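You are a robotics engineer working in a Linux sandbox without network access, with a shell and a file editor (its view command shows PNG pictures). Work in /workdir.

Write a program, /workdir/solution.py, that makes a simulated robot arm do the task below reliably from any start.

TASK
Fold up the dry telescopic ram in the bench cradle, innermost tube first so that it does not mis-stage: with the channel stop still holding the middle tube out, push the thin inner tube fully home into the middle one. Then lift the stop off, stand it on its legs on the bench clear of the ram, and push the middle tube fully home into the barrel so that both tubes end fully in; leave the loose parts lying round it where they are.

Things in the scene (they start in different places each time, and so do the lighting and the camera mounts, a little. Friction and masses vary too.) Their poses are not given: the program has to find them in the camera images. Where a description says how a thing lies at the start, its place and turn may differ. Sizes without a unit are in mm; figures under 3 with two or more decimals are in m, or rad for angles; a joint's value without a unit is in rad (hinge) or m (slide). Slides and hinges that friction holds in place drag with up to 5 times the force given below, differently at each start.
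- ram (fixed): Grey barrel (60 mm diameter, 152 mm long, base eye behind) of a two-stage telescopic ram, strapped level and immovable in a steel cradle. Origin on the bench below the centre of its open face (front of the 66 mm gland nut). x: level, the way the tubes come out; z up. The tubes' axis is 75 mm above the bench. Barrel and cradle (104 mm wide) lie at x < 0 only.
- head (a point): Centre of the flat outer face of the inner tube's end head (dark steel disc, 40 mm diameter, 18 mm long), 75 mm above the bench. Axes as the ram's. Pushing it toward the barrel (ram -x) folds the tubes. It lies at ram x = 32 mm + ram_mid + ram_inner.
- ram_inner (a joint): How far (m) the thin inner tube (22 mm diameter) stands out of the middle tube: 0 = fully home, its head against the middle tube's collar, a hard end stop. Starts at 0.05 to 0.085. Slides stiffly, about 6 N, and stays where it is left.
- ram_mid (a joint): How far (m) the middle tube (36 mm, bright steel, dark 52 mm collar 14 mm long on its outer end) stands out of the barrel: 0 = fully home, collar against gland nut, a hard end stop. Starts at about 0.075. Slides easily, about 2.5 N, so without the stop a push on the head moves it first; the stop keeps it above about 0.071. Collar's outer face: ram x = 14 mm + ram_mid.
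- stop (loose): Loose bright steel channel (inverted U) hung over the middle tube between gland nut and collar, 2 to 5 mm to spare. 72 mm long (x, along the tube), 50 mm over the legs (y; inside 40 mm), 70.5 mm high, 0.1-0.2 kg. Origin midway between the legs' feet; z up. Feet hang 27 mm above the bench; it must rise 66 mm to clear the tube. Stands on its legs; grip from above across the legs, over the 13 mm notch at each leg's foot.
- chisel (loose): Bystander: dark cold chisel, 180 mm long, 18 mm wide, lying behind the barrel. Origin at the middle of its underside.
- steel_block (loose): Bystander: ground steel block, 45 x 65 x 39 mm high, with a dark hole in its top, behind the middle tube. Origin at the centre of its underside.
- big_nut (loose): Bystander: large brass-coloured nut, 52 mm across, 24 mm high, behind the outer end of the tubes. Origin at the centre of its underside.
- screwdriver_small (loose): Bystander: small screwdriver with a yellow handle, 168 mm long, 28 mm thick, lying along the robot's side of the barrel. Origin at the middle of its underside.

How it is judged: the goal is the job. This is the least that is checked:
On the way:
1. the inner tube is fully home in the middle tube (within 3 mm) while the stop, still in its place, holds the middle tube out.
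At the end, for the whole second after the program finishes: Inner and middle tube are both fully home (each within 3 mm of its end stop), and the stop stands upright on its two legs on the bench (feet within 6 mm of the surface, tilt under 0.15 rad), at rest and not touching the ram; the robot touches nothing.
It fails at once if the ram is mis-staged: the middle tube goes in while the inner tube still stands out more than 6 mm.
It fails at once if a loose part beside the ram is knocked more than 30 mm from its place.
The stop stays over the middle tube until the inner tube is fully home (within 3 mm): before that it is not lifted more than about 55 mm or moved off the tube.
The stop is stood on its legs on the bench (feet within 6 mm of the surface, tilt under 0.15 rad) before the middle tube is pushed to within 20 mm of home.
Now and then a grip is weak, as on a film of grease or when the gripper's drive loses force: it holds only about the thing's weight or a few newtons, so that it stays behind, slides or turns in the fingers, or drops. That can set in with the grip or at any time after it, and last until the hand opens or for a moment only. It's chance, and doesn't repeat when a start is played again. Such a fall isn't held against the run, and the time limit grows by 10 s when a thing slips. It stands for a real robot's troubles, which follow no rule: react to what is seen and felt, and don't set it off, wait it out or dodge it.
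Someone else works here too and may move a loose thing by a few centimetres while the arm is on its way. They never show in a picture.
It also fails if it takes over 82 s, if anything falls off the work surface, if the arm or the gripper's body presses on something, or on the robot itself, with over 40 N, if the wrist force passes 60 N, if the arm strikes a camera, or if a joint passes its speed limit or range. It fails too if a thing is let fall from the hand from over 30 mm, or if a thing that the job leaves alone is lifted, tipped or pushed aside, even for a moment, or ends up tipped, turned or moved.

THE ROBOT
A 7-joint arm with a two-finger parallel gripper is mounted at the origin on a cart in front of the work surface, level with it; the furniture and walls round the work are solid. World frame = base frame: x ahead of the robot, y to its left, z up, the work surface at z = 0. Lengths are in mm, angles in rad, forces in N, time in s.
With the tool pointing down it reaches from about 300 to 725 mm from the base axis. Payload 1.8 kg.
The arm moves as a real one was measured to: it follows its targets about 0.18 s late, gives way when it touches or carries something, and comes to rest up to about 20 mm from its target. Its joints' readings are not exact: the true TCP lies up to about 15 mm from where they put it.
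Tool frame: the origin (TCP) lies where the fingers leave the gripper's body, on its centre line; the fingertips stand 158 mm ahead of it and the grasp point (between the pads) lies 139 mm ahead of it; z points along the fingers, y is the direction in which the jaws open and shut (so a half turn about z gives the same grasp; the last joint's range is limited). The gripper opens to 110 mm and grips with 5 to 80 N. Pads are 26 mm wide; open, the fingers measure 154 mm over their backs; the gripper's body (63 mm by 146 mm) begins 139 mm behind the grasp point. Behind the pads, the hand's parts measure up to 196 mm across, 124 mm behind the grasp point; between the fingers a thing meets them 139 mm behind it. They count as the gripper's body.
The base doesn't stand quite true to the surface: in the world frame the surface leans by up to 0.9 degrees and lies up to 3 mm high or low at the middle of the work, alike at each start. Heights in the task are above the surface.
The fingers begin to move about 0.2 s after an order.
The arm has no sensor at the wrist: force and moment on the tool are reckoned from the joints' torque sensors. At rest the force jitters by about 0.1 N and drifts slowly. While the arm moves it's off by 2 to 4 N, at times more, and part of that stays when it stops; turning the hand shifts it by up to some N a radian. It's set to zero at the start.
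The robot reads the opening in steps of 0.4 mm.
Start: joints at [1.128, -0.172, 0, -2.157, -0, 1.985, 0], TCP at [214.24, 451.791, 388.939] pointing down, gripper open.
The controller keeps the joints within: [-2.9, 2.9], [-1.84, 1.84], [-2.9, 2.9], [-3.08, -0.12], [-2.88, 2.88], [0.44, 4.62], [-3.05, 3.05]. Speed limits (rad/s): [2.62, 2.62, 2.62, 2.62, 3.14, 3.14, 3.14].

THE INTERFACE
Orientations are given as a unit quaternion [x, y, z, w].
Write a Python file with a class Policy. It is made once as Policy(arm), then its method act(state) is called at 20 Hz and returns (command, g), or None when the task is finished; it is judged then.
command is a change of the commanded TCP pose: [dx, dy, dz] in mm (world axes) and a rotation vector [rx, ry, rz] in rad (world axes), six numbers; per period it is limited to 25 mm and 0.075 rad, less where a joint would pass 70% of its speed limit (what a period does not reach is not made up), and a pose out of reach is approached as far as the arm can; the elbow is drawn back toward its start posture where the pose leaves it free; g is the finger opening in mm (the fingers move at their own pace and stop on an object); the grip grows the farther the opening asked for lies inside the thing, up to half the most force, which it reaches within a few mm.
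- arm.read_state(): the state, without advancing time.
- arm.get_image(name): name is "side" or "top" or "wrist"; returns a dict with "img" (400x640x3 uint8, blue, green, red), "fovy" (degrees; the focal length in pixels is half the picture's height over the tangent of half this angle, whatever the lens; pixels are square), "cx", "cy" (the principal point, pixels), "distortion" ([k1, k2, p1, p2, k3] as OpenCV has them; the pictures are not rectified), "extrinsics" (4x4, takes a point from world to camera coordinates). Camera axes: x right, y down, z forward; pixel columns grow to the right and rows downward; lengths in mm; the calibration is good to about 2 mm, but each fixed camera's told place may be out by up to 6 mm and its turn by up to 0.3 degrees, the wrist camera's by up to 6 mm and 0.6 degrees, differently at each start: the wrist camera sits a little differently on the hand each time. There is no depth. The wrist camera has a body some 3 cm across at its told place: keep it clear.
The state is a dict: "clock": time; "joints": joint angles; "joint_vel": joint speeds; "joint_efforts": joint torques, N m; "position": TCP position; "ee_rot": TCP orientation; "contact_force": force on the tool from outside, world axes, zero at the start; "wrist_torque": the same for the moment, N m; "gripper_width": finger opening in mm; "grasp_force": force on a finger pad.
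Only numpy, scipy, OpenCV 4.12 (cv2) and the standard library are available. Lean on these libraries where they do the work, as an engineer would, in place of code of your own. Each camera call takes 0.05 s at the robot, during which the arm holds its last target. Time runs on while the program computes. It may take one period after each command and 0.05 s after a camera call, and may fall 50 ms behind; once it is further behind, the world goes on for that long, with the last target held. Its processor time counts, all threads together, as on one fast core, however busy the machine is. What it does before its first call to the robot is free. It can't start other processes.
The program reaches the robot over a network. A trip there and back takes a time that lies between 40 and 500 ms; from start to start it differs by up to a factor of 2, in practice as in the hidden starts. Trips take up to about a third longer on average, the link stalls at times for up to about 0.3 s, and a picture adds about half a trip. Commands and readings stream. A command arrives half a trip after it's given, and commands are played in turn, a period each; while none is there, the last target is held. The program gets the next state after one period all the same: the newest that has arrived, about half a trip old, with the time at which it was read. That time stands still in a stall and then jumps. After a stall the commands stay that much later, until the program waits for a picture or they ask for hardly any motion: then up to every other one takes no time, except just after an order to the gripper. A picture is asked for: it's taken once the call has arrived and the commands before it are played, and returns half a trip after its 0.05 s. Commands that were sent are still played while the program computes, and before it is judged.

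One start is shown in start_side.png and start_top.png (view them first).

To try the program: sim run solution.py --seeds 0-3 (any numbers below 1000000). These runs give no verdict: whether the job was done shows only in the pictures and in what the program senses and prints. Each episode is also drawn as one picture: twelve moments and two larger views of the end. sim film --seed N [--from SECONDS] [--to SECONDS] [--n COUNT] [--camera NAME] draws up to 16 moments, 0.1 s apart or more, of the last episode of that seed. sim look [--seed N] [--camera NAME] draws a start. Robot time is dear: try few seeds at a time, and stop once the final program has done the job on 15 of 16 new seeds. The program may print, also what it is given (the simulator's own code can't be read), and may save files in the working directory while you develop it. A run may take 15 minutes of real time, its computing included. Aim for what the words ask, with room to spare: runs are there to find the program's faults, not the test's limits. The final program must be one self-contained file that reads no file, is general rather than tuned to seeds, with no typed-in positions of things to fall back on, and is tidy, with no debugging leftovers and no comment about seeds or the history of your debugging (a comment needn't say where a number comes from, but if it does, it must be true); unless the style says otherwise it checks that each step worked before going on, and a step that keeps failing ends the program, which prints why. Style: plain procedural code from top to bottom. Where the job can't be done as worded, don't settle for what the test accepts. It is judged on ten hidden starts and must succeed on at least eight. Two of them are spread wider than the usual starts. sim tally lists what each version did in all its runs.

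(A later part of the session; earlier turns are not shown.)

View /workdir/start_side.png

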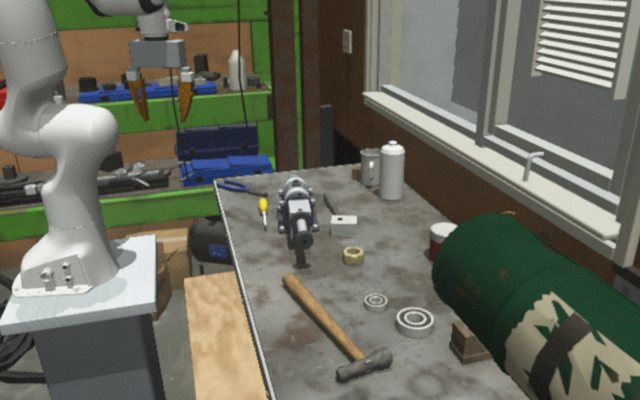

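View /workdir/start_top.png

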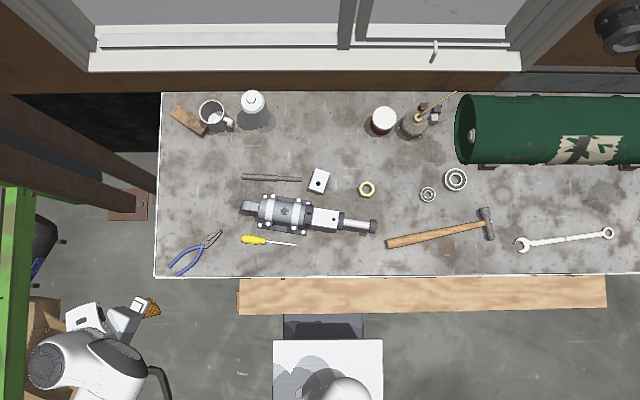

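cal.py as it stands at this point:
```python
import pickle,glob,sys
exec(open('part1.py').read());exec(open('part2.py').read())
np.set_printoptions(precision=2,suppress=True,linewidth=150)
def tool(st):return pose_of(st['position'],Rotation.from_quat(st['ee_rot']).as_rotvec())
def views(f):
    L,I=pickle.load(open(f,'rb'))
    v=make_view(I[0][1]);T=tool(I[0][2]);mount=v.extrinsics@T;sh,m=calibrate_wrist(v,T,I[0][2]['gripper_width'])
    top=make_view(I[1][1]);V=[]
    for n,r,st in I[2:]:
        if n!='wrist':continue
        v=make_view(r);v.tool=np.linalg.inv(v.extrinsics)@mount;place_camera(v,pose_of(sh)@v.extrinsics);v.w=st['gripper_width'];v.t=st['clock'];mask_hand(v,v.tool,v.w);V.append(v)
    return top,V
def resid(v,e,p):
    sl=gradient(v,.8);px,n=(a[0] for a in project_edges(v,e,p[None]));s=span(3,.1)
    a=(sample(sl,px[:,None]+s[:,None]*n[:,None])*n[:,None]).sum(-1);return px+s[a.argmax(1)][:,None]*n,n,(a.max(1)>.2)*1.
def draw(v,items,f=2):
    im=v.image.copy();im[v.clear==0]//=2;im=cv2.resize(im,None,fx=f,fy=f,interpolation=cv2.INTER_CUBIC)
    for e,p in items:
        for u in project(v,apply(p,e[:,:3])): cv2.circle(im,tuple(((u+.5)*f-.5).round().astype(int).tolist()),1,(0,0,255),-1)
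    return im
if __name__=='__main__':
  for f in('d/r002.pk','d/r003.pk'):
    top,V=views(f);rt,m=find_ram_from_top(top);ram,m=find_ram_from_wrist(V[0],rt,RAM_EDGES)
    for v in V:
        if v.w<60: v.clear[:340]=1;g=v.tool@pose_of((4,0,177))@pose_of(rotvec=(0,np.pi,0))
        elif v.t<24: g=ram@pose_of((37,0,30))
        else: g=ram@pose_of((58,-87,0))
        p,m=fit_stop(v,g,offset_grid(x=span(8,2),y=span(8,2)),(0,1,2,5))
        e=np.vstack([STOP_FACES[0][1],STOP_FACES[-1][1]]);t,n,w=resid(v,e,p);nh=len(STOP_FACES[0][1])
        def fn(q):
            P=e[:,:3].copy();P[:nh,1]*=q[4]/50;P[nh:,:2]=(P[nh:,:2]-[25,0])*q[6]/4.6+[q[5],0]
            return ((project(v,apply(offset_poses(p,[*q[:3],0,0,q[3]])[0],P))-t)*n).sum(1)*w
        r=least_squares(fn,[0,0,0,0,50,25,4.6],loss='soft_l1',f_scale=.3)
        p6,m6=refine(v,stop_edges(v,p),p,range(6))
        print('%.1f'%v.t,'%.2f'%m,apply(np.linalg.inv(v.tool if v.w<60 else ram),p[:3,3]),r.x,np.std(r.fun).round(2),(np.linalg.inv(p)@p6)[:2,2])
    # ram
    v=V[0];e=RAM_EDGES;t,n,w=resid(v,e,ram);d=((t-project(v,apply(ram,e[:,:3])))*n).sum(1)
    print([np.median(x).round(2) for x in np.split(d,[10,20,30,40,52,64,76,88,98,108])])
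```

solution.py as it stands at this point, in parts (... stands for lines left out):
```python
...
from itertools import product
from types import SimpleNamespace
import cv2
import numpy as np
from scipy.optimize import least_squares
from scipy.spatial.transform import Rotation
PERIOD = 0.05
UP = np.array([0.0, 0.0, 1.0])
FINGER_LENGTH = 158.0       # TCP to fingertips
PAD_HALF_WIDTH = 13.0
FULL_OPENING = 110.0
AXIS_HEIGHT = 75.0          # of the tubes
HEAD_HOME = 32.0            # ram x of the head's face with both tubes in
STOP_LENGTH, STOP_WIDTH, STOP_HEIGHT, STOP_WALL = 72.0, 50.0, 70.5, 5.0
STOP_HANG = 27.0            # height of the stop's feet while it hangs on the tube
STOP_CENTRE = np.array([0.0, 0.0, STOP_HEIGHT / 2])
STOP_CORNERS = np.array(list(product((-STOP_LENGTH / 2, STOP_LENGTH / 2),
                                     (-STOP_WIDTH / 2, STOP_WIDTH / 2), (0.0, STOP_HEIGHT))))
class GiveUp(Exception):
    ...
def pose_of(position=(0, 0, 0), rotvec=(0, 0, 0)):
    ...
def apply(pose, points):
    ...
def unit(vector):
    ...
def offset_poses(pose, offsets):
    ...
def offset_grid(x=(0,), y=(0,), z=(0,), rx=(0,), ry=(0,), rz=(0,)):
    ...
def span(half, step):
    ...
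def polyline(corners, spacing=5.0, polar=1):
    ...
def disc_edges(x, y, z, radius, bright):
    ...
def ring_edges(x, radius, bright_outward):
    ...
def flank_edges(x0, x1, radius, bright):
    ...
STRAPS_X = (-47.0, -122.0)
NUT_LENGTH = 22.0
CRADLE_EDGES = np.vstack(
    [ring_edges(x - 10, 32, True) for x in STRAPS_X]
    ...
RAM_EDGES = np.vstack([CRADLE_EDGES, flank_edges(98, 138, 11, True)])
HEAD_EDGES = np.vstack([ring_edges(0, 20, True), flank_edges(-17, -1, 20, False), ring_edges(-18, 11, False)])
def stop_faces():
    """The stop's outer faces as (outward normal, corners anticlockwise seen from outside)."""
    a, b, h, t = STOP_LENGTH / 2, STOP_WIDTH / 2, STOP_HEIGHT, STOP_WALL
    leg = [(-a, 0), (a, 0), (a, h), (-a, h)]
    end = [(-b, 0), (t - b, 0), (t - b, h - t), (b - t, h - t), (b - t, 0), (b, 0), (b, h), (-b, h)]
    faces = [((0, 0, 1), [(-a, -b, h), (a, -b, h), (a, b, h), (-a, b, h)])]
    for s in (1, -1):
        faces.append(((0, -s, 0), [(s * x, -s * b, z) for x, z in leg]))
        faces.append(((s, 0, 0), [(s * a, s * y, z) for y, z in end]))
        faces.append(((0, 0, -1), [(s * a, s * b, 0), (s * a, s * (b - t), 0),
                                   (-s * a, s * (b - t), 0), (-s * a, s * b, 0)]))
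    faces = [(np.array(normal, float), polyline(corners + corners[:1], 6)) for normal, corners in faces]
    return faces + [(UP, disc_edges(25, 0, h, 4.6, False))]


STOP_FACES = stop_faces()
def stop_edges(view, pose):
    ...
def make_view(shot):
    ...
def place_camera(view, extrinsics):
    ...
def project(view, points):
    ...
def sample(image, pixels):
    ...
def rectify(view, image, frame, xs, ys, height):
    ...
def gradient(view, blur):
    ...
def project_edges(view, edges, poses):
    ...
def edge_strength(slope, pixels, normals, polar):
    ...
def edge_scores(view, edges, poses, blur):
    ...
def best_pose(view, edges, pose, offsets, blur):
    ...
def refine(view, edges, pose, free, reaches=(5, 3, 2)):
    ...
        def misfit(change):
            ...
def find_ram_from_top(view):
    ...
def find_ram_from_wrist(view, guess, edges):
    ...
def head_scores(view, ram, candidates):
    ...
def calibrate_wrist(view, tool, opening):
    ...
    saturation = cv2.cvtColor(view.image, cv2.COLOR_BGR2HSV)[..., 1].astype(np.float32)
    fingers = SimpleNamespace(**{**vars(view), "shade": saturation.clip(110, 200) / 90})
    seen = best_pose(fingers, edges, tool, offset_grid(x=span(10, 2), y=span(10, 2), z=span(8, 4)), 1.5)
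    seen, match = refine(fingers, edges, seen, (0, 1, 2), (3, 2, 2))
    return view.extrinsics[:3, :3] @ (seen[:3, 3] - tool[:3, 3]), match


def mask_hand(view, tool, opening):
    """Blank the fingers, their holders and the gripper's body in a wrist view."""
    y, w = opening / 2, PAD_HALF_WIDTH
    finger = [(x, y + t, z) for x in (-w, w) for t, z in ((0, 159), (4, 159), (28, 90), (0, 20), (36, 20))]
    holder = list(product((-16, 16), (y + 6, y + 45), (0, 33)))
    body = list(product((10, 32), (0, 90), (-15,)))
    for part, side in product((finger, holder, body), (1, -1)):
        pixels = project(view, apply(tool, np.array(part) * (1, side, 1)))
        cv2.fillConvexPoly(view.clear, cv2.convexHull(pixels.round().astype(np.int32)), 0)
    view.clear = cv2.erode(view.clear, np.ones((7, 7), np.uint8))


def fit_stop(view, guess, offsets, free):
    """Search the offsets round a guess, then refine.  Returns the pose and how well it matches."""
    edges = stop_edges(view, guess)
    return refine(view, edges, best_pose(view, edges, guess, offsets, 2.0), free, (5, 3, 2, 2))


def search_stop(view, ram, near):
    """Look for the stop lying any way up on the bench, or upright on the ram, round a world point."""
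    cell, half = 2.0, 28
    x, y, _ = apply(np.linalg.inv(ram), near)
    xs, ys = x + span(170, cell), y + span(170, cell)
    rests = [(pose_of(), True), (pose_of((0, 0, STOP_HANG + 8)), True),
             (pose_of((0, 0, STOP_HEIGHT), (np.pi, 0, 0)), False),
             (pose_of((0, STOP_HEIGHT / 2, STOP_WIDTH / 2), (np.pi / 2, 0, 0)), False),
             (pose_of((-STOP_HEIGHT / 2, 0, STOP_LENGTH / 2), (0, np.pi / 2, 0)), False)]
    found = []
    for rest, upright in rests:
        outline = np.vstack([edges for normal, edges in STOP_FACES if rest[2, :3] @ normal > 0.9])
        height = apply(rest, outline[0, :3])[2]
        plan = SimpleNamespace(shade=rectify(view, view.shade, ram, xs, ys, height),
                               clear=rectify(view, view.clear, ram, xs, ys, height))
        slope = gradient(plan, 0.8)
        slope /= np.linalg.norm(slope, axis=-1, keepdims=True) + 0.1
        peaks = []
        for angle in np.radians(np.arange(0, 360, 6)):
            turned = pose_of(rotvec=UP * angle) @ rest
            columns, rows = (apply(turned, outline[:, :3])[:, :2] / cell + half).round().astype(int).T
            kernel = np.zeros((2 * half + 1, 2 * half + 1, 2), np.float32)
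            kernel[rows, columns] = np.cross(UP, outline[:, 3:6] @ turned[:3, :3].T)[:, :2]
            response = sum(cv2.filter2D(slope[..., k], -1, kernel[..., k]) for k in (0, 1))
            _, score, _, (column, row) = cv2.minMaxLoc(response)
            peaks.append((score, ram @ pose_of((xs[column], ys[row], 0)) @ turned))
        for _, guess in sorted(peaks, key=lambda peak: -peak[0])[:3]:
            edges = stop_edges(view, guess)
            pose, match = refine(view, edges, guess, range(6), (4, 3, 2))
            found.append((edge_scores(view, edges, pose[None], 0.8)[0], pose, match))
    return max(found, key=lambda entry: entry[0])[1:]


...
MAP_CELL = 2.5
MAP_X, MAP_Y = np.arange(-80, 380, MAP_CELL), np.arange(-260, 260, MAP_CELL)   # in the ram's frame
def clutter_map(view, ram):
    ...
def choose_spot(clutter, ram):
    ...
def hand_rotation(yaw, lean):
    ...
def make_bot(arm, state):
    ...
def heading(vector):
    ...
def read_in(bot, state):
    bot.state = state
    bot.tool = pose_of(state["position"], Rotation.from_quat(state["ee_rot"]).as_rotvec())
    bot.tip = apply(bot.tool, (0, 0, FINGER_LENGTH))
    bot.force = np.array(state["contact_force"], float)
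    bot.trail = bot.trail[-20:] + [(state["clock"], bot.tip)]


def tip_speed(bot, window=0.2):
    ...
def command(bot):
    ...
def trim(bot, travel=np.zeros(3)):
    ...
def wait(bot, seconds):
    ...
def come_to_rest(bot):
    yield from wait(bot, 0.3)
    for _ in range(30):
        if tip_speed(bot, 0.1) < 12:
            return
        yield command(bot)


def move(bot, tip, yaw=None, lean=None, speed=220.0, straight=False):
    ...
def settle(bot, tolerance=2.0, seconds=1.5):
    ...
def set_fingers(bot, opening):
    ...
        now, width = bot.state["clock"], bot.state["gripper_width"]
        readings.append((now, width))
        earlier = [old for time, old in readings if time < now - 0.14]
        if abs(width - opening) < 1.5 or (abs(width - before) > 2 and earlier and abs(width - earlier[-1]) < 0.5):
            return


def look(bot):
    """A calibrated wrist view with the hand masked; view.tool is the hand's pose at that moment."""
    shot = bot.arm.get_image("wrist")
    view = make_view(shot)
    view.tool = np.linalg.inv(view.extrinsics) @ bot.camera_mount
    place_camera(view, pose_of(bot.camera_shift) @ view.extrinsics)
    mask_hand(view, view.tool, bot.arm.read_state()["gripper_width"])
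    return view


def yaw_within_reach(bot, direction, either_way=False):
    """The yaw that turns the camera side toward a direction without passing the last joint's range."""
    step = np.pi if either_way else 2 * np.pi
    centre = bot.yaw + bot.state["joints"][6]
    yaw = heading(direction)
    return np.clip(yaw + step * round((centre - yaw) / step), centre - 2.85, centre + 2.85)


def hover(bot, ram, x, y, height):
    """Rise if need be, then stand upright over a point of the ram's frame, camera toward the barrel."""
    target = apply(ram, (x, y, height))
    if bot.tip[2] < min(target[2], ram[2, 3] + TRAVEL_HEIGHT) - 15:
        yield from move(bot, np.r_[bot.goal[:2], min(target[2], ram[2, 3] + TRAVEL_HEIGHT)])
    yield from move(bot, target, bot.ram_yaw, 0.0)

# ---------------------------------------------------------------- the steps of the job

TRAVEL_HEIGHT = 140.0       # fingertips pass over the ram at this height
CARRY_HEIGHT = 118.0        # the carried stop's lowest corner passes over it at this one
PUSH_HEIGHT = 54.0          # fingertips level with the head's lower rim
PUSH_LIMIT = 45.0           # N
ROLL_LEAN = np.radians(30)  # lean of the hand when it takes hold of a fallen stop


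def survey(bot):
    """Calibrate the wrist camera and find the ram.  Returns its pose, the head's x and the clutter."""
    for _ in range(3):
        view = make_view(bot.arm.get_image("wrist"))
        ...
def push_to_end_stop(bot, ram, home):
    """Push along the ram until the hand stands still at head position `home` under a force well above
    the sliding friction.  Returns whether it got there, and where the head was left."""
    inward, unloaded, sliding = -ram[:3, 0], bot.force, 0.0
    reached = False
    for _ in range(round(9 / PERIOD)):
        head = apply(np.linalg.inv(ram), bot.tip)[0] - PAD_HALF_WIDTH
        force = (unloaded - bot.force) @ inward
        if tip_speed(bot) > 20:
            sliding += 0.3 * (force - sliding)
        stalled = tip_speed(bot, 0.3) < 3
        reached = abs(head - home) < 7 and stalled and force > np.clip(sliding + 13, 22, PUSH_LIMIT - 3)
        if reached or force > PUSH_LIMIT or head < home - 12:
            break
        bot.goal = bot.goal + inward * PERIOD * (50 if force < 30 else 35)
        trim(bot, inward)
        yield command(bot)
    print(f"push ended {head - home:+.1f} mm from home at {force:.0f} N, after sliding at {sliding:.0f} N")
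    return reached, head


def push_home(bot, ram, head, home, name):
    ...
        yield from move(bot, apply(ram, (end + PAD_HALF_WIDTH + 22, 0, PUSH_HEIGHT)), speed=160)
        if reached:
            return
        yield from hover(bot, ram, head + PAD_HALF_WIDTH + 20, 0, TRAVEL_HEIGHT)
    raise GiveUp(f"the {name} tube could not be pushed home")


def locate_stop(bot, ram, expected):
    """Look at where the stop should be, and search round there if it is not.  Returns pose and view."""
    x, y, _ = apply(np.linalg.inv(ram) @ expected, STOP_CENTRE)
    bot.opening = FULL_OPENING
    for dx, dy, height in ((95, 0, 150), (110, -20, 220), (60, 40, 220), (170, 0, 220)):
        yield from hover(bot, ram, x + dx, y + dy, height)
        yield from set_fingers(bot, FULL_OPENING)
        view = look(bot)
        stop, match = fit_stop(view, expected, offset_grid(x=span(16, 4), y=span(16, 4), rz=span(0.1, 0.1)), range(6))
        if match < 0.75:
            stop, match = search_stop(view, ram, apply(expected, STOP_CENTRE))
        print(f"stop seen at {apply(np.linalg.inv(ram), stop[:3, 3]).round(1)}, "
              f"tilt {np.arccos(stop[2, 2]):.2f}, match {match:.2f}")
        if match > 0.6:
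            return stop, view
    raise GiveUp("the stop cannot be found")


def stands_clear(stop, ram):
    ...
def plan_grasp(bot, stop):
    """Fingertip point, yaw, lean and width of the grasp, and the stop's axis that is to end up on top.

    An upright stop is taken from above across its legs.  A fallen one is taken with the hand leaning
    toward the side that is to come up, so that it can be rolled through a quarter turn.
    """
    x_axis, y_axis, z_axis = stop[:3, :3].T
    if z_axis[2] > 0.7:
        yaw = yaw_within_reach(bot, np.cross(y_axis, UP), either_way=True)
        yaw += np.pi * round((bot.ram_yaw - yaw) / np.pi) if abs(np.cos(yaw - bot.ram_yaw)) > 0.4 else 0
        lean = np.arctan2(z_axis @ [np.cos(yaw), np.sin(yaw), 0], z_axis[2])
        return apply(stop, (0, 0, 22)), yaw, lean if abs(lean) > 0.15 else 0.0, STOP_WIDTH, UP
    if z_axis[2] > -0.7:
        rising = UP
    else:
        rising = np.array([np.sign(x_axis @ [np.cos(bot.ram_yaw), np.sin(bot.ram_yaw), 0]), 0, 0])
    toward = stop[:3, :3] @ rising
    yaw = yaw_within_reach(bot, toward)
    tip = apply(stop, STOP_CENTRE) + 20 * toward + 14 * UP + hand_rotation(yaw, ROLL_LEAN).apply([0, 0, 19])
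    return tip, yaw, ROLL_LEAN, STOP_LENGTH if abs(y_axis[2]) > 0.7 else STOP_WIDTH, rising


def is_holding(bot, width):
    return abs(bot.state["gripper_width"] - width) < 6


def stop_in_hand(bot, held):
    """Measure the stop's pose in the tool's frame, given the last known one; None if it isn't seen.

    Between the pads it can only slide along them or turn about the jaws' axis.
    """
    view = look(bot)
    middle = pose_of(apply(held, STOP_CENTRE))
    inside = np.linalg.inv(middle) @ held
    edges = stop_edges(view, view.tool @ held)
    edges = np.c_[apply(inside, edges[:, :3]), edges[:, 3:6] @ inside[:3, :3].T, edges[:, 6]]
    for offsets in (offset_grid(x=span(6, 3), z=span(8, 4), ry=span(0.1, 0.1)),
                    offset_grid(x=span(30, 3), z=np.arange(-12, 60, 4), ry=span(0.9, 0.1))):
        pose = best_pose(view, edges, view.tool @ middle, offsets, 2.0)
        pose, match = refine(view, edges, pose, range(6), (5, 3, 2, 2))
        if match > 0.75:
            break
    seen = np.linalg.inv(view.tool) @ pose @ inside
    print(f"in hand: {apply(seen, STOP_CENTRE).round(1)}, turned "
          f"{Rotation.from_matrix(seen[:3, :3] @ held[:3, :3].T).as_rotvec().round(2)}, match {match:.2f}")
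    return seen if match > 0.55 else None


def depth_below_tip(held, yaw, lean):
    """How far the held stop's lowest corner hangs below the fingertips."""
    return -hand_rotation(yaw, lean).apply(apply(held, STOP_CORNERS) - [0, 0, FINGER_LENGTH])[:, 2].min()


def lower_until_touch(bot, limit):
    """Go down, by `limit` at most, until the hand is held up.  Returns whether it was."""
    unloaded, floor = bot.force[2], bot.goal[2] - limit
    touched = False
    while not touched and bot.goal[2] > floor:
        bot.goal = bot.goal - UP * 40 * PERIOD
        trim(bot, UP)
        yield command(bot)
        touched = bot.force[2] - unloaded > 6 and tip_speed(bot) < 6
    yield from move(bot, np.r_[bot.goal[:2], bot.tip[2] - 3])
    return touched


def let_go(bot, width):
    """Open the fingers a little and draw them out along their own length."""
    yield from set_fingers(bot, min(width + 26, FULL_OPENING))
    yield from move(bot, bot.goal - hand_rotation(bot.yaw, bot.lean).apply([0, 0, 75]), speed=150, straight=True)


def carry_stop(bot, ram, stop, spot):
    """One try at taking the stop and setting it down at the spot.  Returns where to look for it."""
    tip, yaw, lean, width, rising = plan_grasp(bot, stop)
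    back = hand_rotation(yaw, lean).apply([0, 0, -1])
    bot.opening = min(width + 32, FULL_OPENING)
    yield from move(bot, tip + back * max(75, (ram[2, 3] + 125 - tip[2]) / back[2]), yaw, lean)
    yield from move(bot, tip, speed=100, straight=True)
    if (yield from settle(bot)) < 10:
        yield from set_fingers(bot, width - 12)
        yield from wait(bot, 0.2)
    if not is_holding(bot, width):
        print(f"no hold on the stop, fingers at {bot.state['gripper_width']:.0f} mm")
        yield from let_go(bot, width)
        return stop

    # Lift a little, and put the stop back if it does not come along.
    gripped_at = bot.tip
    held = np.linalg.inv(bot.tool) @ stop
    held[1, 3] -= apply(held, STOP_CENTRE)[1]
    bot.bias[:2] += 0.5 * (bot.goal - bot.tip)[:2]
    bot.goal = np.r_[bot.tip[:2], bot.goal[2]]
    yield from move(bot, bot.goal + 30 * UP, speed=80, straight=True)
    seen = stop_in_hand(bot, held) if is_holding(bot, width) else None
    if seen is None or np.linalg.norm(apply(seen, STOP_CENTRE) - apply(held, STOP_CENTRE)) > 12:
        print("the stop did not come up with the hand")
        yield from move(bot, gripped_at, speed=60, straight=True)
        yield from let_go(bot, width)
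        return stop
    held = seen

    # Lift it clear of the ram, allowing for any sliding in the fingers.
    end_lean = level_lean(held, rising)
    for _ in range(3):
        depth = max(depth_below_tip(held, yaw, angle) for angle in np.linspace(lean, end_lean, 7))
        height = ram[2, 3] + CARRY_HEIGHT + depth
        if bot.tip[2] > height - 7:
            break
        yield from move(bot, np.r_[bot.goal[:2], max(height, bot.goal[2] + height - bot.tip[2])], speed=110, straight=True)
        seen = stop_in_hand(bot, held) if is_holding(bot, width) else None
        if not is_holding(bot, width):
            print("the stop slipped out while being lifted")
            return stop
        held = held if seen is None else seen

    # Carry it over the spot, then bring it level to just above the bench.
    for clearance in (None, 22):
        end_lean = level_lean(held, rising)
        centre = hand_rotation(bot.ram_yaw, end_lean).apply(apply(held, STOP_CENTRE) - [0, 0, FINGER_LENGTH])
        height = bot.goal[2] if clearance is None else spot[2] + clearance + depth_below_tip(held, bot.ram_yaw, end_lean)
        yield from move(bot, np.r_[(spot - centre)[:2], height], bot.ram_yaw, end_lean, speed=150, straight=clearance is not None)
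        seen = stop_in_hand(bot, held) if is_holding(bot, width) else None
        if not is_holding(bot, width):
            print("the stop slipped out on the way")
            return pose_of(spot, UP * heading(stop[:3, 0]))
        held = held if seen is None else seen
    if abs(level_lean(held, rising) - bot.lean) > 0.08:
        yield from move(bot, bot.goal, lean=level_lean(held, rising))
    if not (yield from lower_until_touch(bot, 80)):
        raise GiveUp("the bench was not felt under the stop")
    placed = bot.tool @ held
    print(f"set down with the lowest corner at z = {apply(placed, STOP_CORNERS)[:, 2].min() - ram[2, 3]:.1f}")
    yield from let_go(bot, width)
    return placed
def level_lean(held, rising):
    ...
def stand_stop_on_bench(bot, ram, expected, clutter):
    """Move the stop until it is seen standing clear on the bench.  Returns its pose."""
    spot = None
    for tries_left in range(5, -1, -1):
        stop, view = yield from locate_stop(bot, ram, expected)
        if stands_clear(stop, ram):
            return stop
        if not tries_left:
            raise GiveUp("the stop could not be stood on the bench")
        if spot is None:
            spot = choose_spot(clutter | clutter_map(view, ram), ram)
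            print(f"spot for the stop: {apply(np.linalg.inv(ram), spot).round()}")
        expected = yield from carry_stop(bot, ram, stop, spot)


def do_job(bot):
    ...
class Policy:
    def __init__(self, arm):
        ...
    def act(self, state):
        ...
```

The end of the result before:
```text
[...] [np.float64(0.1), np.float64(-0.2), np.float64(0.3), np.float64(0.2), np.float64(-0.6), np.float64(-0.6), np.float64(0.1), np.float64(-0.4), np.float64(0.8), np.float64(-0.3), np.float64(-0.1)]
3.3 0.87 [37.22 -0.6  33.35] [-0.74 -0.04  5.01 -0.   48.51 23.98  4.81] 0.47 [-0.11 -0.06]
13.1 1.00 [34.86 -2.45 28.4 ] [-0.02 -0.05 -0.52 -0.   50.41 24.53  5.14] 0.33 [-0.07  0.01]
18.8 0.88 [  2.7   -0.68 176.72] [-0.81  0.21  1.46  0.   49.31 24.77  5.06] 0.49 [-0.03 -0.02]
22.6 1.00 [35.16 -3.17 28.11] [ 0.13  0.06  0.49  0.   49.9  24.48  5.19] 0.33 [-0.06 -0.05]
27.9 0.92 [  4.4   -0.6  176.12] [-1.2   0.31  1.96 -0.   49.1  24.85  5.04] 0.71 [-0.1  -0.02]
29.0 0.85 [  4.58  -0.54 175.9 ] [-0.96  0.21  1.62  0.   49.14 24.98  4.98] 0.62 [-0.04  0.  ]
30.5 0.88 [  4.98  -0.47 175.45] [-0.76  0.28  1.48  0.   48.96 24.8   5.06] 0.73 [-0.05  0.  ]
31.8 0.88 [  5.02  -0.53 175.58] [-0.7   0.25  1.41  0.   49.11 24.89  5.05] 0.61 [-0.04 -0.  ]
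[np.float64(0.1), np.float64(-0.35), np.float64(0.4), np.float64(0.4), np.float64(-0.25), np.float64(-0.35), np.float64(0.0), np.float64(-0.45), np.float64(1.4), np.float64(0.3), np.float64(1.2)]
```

```bash
cd /workdir; python3 - <<'E'
import re
s=open('part1.py').read()
s=s.replace("disc_edges(25, 0, h, 4.6, False)","disc_edges(24.4, 0, h, 5, False)")
s=s.replace('''def mask_hand(view, tool, opening):
    """Blank the fingers, their holders and the gripper's body in a wrist view."""''','''def mask_hand(view, tool, opening, fingers):
    """Blank the gripper's body, the fingers' holders and, if asked, the fingers in a wrist view."""''')
s=s.replace("product((finger, holder, body), (1, -1))","product((holder, body, finger) if fingers else (holder, body), (1, -1))")
open('part1.py','w').write(s)
s=open('part2.py').read()
def rep(name,new):
    global s
    m=re.search(r'^def %s\(.*?(?=^\n\n\S)'%name,s,re.S|re.M); s=s[:m.start()]+new.strip('\n')+'\n'+s[m.end():]
rep('fit_stop','''
def fit_stop(view, guess, axes, offsets, free):
    """Try the offsets round a guess, then refine; both act at the stop's centre along the given axes.

    Returns the pose, the share of its edges that were found, and their mean strength.
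    """
    frame = pose_of(apply(guess, STOP_CENTRE))
    frame[:3, :3] = axes
    inside = np.linalg.inv(frame) @ guess
    edges = stop_edges(view, guess)
    edges = np.c_[apply(inside, edges[:, :3]), edges[:, 3:6] @ inside[:3, :3].T, edges[:, 6]]
    frame, match = refine(view, edges, best_pose(view, edges, frame, offsets, 1.5), free, (4, 3, 2))
    return frame @ inside, match, edge_scores(view, edges, frame[None], 0.8)[0]
''')
s=s.replace('''            edges = stop_edges(view, guess)
            pose, match = refine(view, edges, guess, range(6), (4, 3, 2))
            found.append((edge_scores(view, edges, pose[None], 0.8)[0], pose, match))
    return max(found, key=lambda entry: entry[0])[1:]''','''            found.append(fit_stop(view, guess, np.eye(3), offset_grid(), LEVEL_FREEDOMS))
    found.sort(key=lambda fit: -fit[2])
    tilts = offset_grid(x=span(4, 4), y=span(4, 4), rx=span(0.6, 0.15), ry=span(0.6, 0.15))
    leaning = max((fit_stop(view, fit[0], np.eye(3), tilts, range(6)) for fit in found[:3]), key=lambda fit: fit[2])
    return leaning if leaning[2] > found[0][2] + 0.08 else found[0]''')
s=s.replace('''(pose_of(), True), (pose_of((0, 0, STOP_HANG + 8)), True),''','''pose_of(), pose_of((0, 0, STOP_HANG + 8)),''')
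s=s.replace("(pose_of((0, 0, STOP_HEIGHT), (np.pi, 0, 0)), False)","pose_of((0, 0, STOP_HEIGHT), (np.pi, 0, 0))").replace("(pose_of((0, STOP_HEIGHT / 2, STOP_WIDTH / 2), (np.pi / 2, 0, 0)), False)","pose_of((0, STOP_HEIGHT / 2, STOP_WIDTH / 2), (np.pi / 2, 0, 0))").replace("(pose_of((-STOP_HEIGHT / 2, 0, STOP_LENGTH / 2), (0, np.pi / 2, 0)), False)","pose_of((-STOP_HEIGHT / 2, 0, STOP_LENGTH / 2), (0, np.pi / 2, 0))").replace("for rest, upright in rests","for rest in rests")
s=s.replace("def look(bot):","def look(bot, mask_fingers=True):").replace('''bot.arm.read_state()["gripper_width"])''','''bot.arm.read_state()["gripper_width"], mask_fingers)''')
rep('tip_speed','''
def tip_velocity(bot, window):
    """The fingertips' velocity over the last `window` seconds of readings."""
    now = bot.state["clock"]
    then, tip = ([bot.trail[0]] + [entry for entry in bot.trail if entry[0] <= now - window + 1e-6])[-1]
    return (bot.tip - tip) / max(now - then, PERIOD)
''')
s=s.replace("bot.trail = bot.trail[-20:] + [(state[\"clock\"], bot.tip)]","bot.trail = bot.trail[-30:] + [(state[\"clock\"], bot.tip)]")
s=s.replace("tip_speed(bot, 0.1) < 12","np.linalg.norm(tip_velocity(bot, 0.1)) < 14")
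s=s.replace("if tip_speed(bot) > 20:","if tip_velocity(bot, 0.2) @ inward > 20:").replace("tip_speed(bot, 0.3) < 3","tip_velocity(bot, 0.3) @ inward < 3")
s=s.replace("touched = bot.force[2] - unloaded > 6 and tip_speed(bot) < 6","pressing = bot.force[2] - unloaded\n        touched = pressing > 15 or (pressing > 5 and tip_velocity(bot, 0.15)[2] > -10)")
rep('yaw_within_reach','''
def yaw_within_reach(bot, direction, either_way=False):
    """The yaw that turns the camera side toward a direction (or away from it, if either way will do),
    as far as the last joint's range allows, and with the least turn from the ram's own."""
    centre = bot.yaw + bot.state["joints"][6]
    options = heading(direction) + np.arange(-3, 4) * (np.pi if either_way else 2 * np.pi)
    limited = options.clip(centre - 2.8, centre + 2.8)
    return limited[(100 * abs(limited - options) + abs(options - bot.ram_yaw)).argmin()]
''')
s=s.replace("        yaw += np.pi * round((bot.ram_yaw - yaw) / np.pi) if abs(np.cos(yaw - bot.ram_yaw)) > 0.4 else 0\n","")
s=s.replace("lean if abs(lean) > 0.15 else 0.0","lean")
s=s.replace('''        stop, match = fit_stop(view, expected, offset_grid(x=span(16, 4), y=span(16, 4), rz=span(0.1, 0.1)), range(6))
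        if match < 0.75:
            stop, match = search_stop(view, ram, apply(expected, STOP_CENTRE))
''','''        stop, match, strength = fit_stop(view, levelled(expected), np.eye(3), offsets, LEVEL_FREEDOMS)
        if match < 0.85:
            stop, match, strength = search_stop(view, ram, apply(expected, STOP_CENTRE))
''').replace('''    bot.opening = FULL_OPENING
    for dx,''','''    offsets = offset_grid(x=span(15, 3), y=span(15, 3), rz=span(0.1, 0.1))
    bot.opening = FULL_OPENING
    for dx,''').replace('''tilt {np.arccos(stop[2, 2]):.2f}, match {match:.2f}")''','''tilt {np.arccos(stop[2, 2].clip(-1, 1)):.2f}, match {match:.2f}, strength {strength:.2f}")''')
s=s.replace('''def locate_stop(''','''def levelled(stop):
    """The pose turned about the stop's centre until its most nearly vertical axis is vertical."""
    k = abs(stop[2, :3]).argmax()
    turn = Rotation.align_vectors(UP, stop[:3, k] * np.sign(stop[2, k]))[0].as_rotvec()
    centre = apply(stop, STOP_CENTRE)
    return pose_of(centre, turn) @ pose_of(-centre) @ stop


def locate_stop(''')
rep('stop_in_hand','''
def stop_in_hand(bot, held):
    """Measure the stop's pose in the tool's frame, given the last known one, which is kept if the
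    picture is unclear.  Between the pads it can only slide, or turn about the jaws' axis."""
    view = look(bot, mask_fingers=False)
    for offsets in (offset_grid(x=span(6, 2), z=span(8, 4)),
                    offset_grid(x=span(24, 3), z=np.arange(-12, 52, 4), ry=span(0.9, 0.1))):
        pose, match, _ = fit_stop(view, view.tool @ held, view.tool[:3, :3], offsets, (0, 1, 2, 4, 5))
        if match > 0.75:
            break
    seen = np.linalg.inv(view.tool) @ pose
    print(f"in hand: {apply(seen, STOP_CENTRE).round(1)}, turned "
          f"{Rotation.from_matrix(seen[:3, :3] @ held[:3, :3].T).as_rotvec().round(2)}, match {match:.2f}")
    return seen if match > 0.55 else held


def squared_in_jaws(held):
    """A pose in the tool's frame as the closing jaws leave it: centred, and square to the pads."""
    k = abs(held[1, :3]).argmax()
    turn = Rotation.align_vectors([0, 1, 0], held[:3, k] * np.sign(held[1, k]))[0].as_rotvec()
    centre = apply(held, STOP_CENTRE)
    return pose_of(centre * (1, 0, 1), turn) @ pose_of(-centre) @ held
''')
rep('carry_stop','''
def carry_stop(bot, ram, stop, spot):
    """One try at taking the stop and setting it down at the spot.  Returns where to look for it."""
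    tip, yaw, lean, width, rising = plan_grasp(bot, stop)
    back = hand_rotation(yaw, lean).apply([0, 0, -1])
    bot.opening = min(width + 32, FULL_OPENING)
    yield from move(bot, tip + back * max(75, (ram[2, 3] + 125 - tip[2]) / back[2]), yaw, lean)
    yield from move(bot, tip, speed=100, straight=True)
    yield from settle(bot, 3.0, 1.2)
    if np.linalg.norm(bot.tip - tip) < 12:
        yield from set_fingers(bot, width - 12)
        yield from wait(bot, 0.1)
    if not is_holding(bot, width) or bot.state["grasp_force"] < FIRM_GRIP:
        print(f"no firm hold on the stop: {bot.state['gripper_width']:.0f} mm, {bot.state['grasp_force']:.0f} N")
        yield from let_go(bot, width)
        return stop
    held = first_held = stop_in_hand(bot, squared_in_jaws(np.linalg.inv(bot.tool) @ stop))
    bot.goal = np.r_[bot.tip[:2], bot.goal[2]]

    # Lift it in stages until it will clear the ram.  If it slips while still low, put it back.
    for stage in range(4):
        leans = np.linspace(lean, level_lean(held, rising), 7)
        rise = ram[2, 3] + CARRY_HEIGHT + max(depth_below_tip(held, yaw, angle) for angle in leans) - bot.tip[2]
        if rise < 6:
            break
        yield from move(bot, bot.goal + UP * (min(rise, 35) if stage == 0 else rise + 3), speed=110, straight=True)
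        if not is_holding(bot, width):
            print("the stop slipped out while being lifted")
            return stop
        held = stop_in_hand(bot, held)
        slip = np.linalg.norm(apply(held, STOP_CORNERS) - apply(first_held, STOP_CORNERS), axis=1).max()
        raised = apply(bot.tool @ held, STOP_CENTRE)[2] - apply(stop, STOP_CENTRE)[2]
        if raised < 55 and (slip > 14 or bot.state["grasp_force"] < FIRM_GRIP):
            print(f"the grip is failing ({slip:.0f} mm of slip): putting the stop back")
            yield from lower_until_touch(bot, raised + 45)
            yield from let_go(bot, width)
            return stop

    # Carry it over the spot, then bring it level to just above the bench.
    for lowering in (False, True):
        lean = level_lean(held, rising)
        centre = hand_rotation(bot.ram_yaw, lean).apply(apply(held, STOP_CENTRE) - [0, 0, FINGER_LENGTH])
        height = spot[2] + 20 + depth_below_tip(held, bot.ram_yaw, lean) if lowering else bot.goal[2]
        yield from move(bot, np.r_[(spot - centre)[:2], height], bot.ram_yaw, lean, speed=150, straight=lowering)
        if not is_holding(bot, width):
            print("the stop slipped out on the way")
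            return pose_of(spot, UP * heading(ram[:3, 0]))
        held = stop_in_hand(bot, held)
    if abs(level_lean(held, rising) - bot.lean) > 0.08:
        yield from move(bot, bot.goal, lean=level_lean(held, rising))
    if not (yield from lower_until_touch(bot, 90)):
        raise GiveUp("the bench was not felt under the stop")
    placed = bot.tool @ held
    print(f"set down with the lowest corner at z = {apply(placed, STOP_CORNERS)[:, 2].min() - ram[2, 3]:.1f}")
    yield from let_go(bot, width)
    return placed
''')
s=s.replace("ROLL_LEAN = np","FIRM_GRIP = 15.0            # N\nPUSH_FACE = 10.0            # the tips' centre stands this far from the head that the fingers press on\nROLL_LEAN = np")
s=s.replace("bot.tip)[0] - PAD_HALF_WIDTH","bot.tip)[0] - PUSH_FACE")
s=s.replace("\n\ndef fit_stop(","\n\nLEVEL_FREEDOMS = (0, 1, 2, 5)\n\n\ndef fit_stop(",1)
open('part2.py','w').write(s)
E
sed -i 's/mask_hand(v,v.tool,v.w)/mask_hand(v,v.tool,v.w,v.w>100)/' cal.py
cat part1.py part2.py > solution.py; cat solution.py tail.py > dev.py; sim run dev.py --seeds 1-4
```

```text
seed 1: ran (38.57 s, 0.41 s of it while the program computed)
  peaks (forces smoothed over 0.04 s; joint_speed as a share of its limit): {'wrist_N': 28.26, 'joint_speed': 0.33}
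  printed:
      3.1 ram at [597.2 229.3  -5.1], match 0.93; head at x = 189
     10.2 push ended +0.5 mm from home at 26 N, after sliding at 13 N
     12.9 stop seen at [34.9 -2.3 29.2], tilt 0.00, match 0.98, strength 0.92
     12.9 spot for the stop: [130. -90.   0.]
     16.9 in hand: [ -0.4  -0.9 140.8], turned [-0.    0.01  0.01], match 0.96
     17.9 in hand: [ -0.3  -0.8 140.2], turned [ 0.   -0.02  0.  ], match 0.85
     19.0 in hand: [ -1.4  -0.8 141.2], turned [ 0.   -0.03 -0.  ], match 0.85
     20.5 in hand: [ -0.8  -0.9 140.7], turned [-0.    0.   -0.01], match 0.92
     21.7 in hand: [ -0.7  -0.8 140.3], turned [0. 0. 0.], match 0.96
     23.4 set down with the lowest corner at z = 5.3
     26.9 stop seen at [128.1 -85.4  -0.3], tilt 0.00, match 1.00, strength 0.88
     33.6 push ended +0.5 mm from home at 23 N, after sliding at 10 N
     37.0 stop seen at [128.5 -85.2   0.5], tilt 0.00, match 0.96, strength 0.86
     37.0 done: both tubes are home and the stop stands on the bench
     37.0 d/r004.pk
seed 2: ran (38.26 s, 0.42 s of it while the program computed)
  peaks (forces smoothed over 0.04 s; joint_speed as a share of its limit): {'wrist_N': 31.19, 'joint_speed': 0.3}
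  printed:
      3.6 ram at [603.9  65.   -4. ], match 0.91; head at x = 189
     10.8 push ended -0.2 mm from home at 29 N, after sliding at 16 N
     13.4 stop seen at [35.2 -1.7 30.4], tilt 0.00, match 1.00, strength 0.99
     13.4 spot for the stop: [ 52. -90.   0.]
     17.2 in hand: [ -0.5  -1.  142.4], turned [-0.  0.  0.], match 0.90
     18.2 in hand: [ -0.8  -0.9 141.3], turned [-0.   -0.06  0.  ], match 0.90
     19.3 in hand: [ -0.6  -0.9 141.5], turned [-0.  0. -0.], match 0.90
     20.4 in hand: [ -0.5  -0.9 141.3], turned [-0.  0.  0.], match 0.96
     21.7 in hand: [ -0.5  -0.9 141. ], turned [-0. -0.  0.], match 0.88
     23.2 set down with the lowest corner at z = 5.8
     26.5 stop seen at [ 51.7 -84.6   0.9], tilt 0.00, match 1.00, strength 0.98
     33.4 push ended +0.0 mm from home at 28 N, after sliding at 15 N
     36.8 stop seen at [ 51.8 -84.3   1.3], tilt 0.00, match 1.00, strength 0.98
     36.8 done: both tubes are home and the stop stands on the bench
     36.8 d/r005.pk
seed 3: ran (60.44 s, 8.57 s of it while the program computed)
  peaks (forces smoothed over 0.04 s; joint_speed as a share of its limit): {'wrist_N': 36.73, 'joint_speed': 0.5}
  printed:
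      3.7 ram at [632.7 117.4  -6.7], match 0.86; head at x = 172
     10.8 push ended -0.9 mm from home at 27 N, after sliding at 14 N
     13.7 stop seen at [34.6 -0.3 32.3], tilt 0.00, match 0.96, strength 0.97
     13.7 spot for the stop: [168. -90.   0.]
     17.8 in hand: [-20.7   0.3 144. ], turned [-0.03  0.98 -0.06], match 0.75
     18.6 in hand: [ -8.6  -1.7 154.7], turned [-0.04 -1.15  0.08], match 0.60
     18.6 the grip is failing (71 mm of slip): putting the stop back
     22.2 stop seen at [35.1  2.9 34.3], tilt 0.00, match 0.54, strength 0.54
     24.6 stop seen at [ 37.1 -42.5  77. ], tilt 1.57, match 0.85, strength 0.81
     30.9 no firm hold on the stop: 104 mm, 19 N
     34.8 stop seen at [-61.3 -64.2  65.7], tilt 3.14, match 0.75, strength 0.64
     38.9 no firm hold on the stop: 82 mm, 18 N
     41.9 stop seen at [-84.9 -71.   66.9], tilt 3.14, match 0.83, strength 0.73
     47.6 no firm hold on the stop: 82 mm, 20 N
     50.8 stop seen at [-84.2 -72.3  66.1], tilt 3.14, match 0.79, strength 0.71
     54.8 no firm hold on the stop: 82 mm, 18 N
     57.6 stop seen at [-85.4 -72.4  65.9], tilt 3.14, match 0.79, strength 0.71
     57.6 giving up: the stop could not be stood on the bench
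     57.6 d/r007.pk
seed 4: ran (38.68 s, 0.42 s of it while the program computed)
  peaks (forces smoothed over 0.04 s; joint_speed as a share of its limit): {'wrist_N': 35.16, 'joint_speed': 0.3}
  printed:
      3.5 ram at [626.8 115.7  -5.2], match 0.86; head at x = 177
     11.5 push ended +0.3 mm from home at 27 N, after sliding at 13 N
     14.6 stop seen at [35.1 -2.6 29.7], tilt 0.00, match 0.98, strength 0.96
     14.6 spot for the stop: [ 58. -90.   0.]
     18.9 in hand: [ -1.6  -0.9 142.2], turned [ 0.   -0.01  0.  ], match 0.96
     19.8 in hand: [ -1.6  -0.8 141.6], turned [ 0.   -0.03 -0.  ], match 0.96
     20.9 in hand: [ -1.9  -0.8 141.5], turned [ 0.   -0.01 -0.  ], match 0.83
     22.1 in hand: [ -2.4  -0.8 141.6], turned [ 0.   -0.01 -0.  ], match 0.87
     23.3 in hand: [ -1.7  -0.8 141.8], turned [-0.    0.02  0.  ], match 1.00
     24.9 set down with the lowest corner at z = 6.2
     28.1 stop seen at [ 56.4 -88.5  -0.1], tilt 0.00, match 1.00, strength 0.97
     33.8 push ended -0.4 mm from home at 24 N, after sliding at 10 N
     37.1 stop seen at [ 56.3 -88.3   0.1], tilt 0.00, match 1.00, strength 0.97
     37.1 done: both tubes are home and the stop stands on the bench
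     37.1 d/r006.pk
seed 1 drawn, picture: /workdir/pics/film_8_1.png
seed 2 drawn, picture: /workdir/pics/film_8_2.png
seed 3 drawn, picture: /workdir/pics/film_8_3.png
seed 4 drawn, picture: /workdir/pics/film_8_4.png
4 run
```

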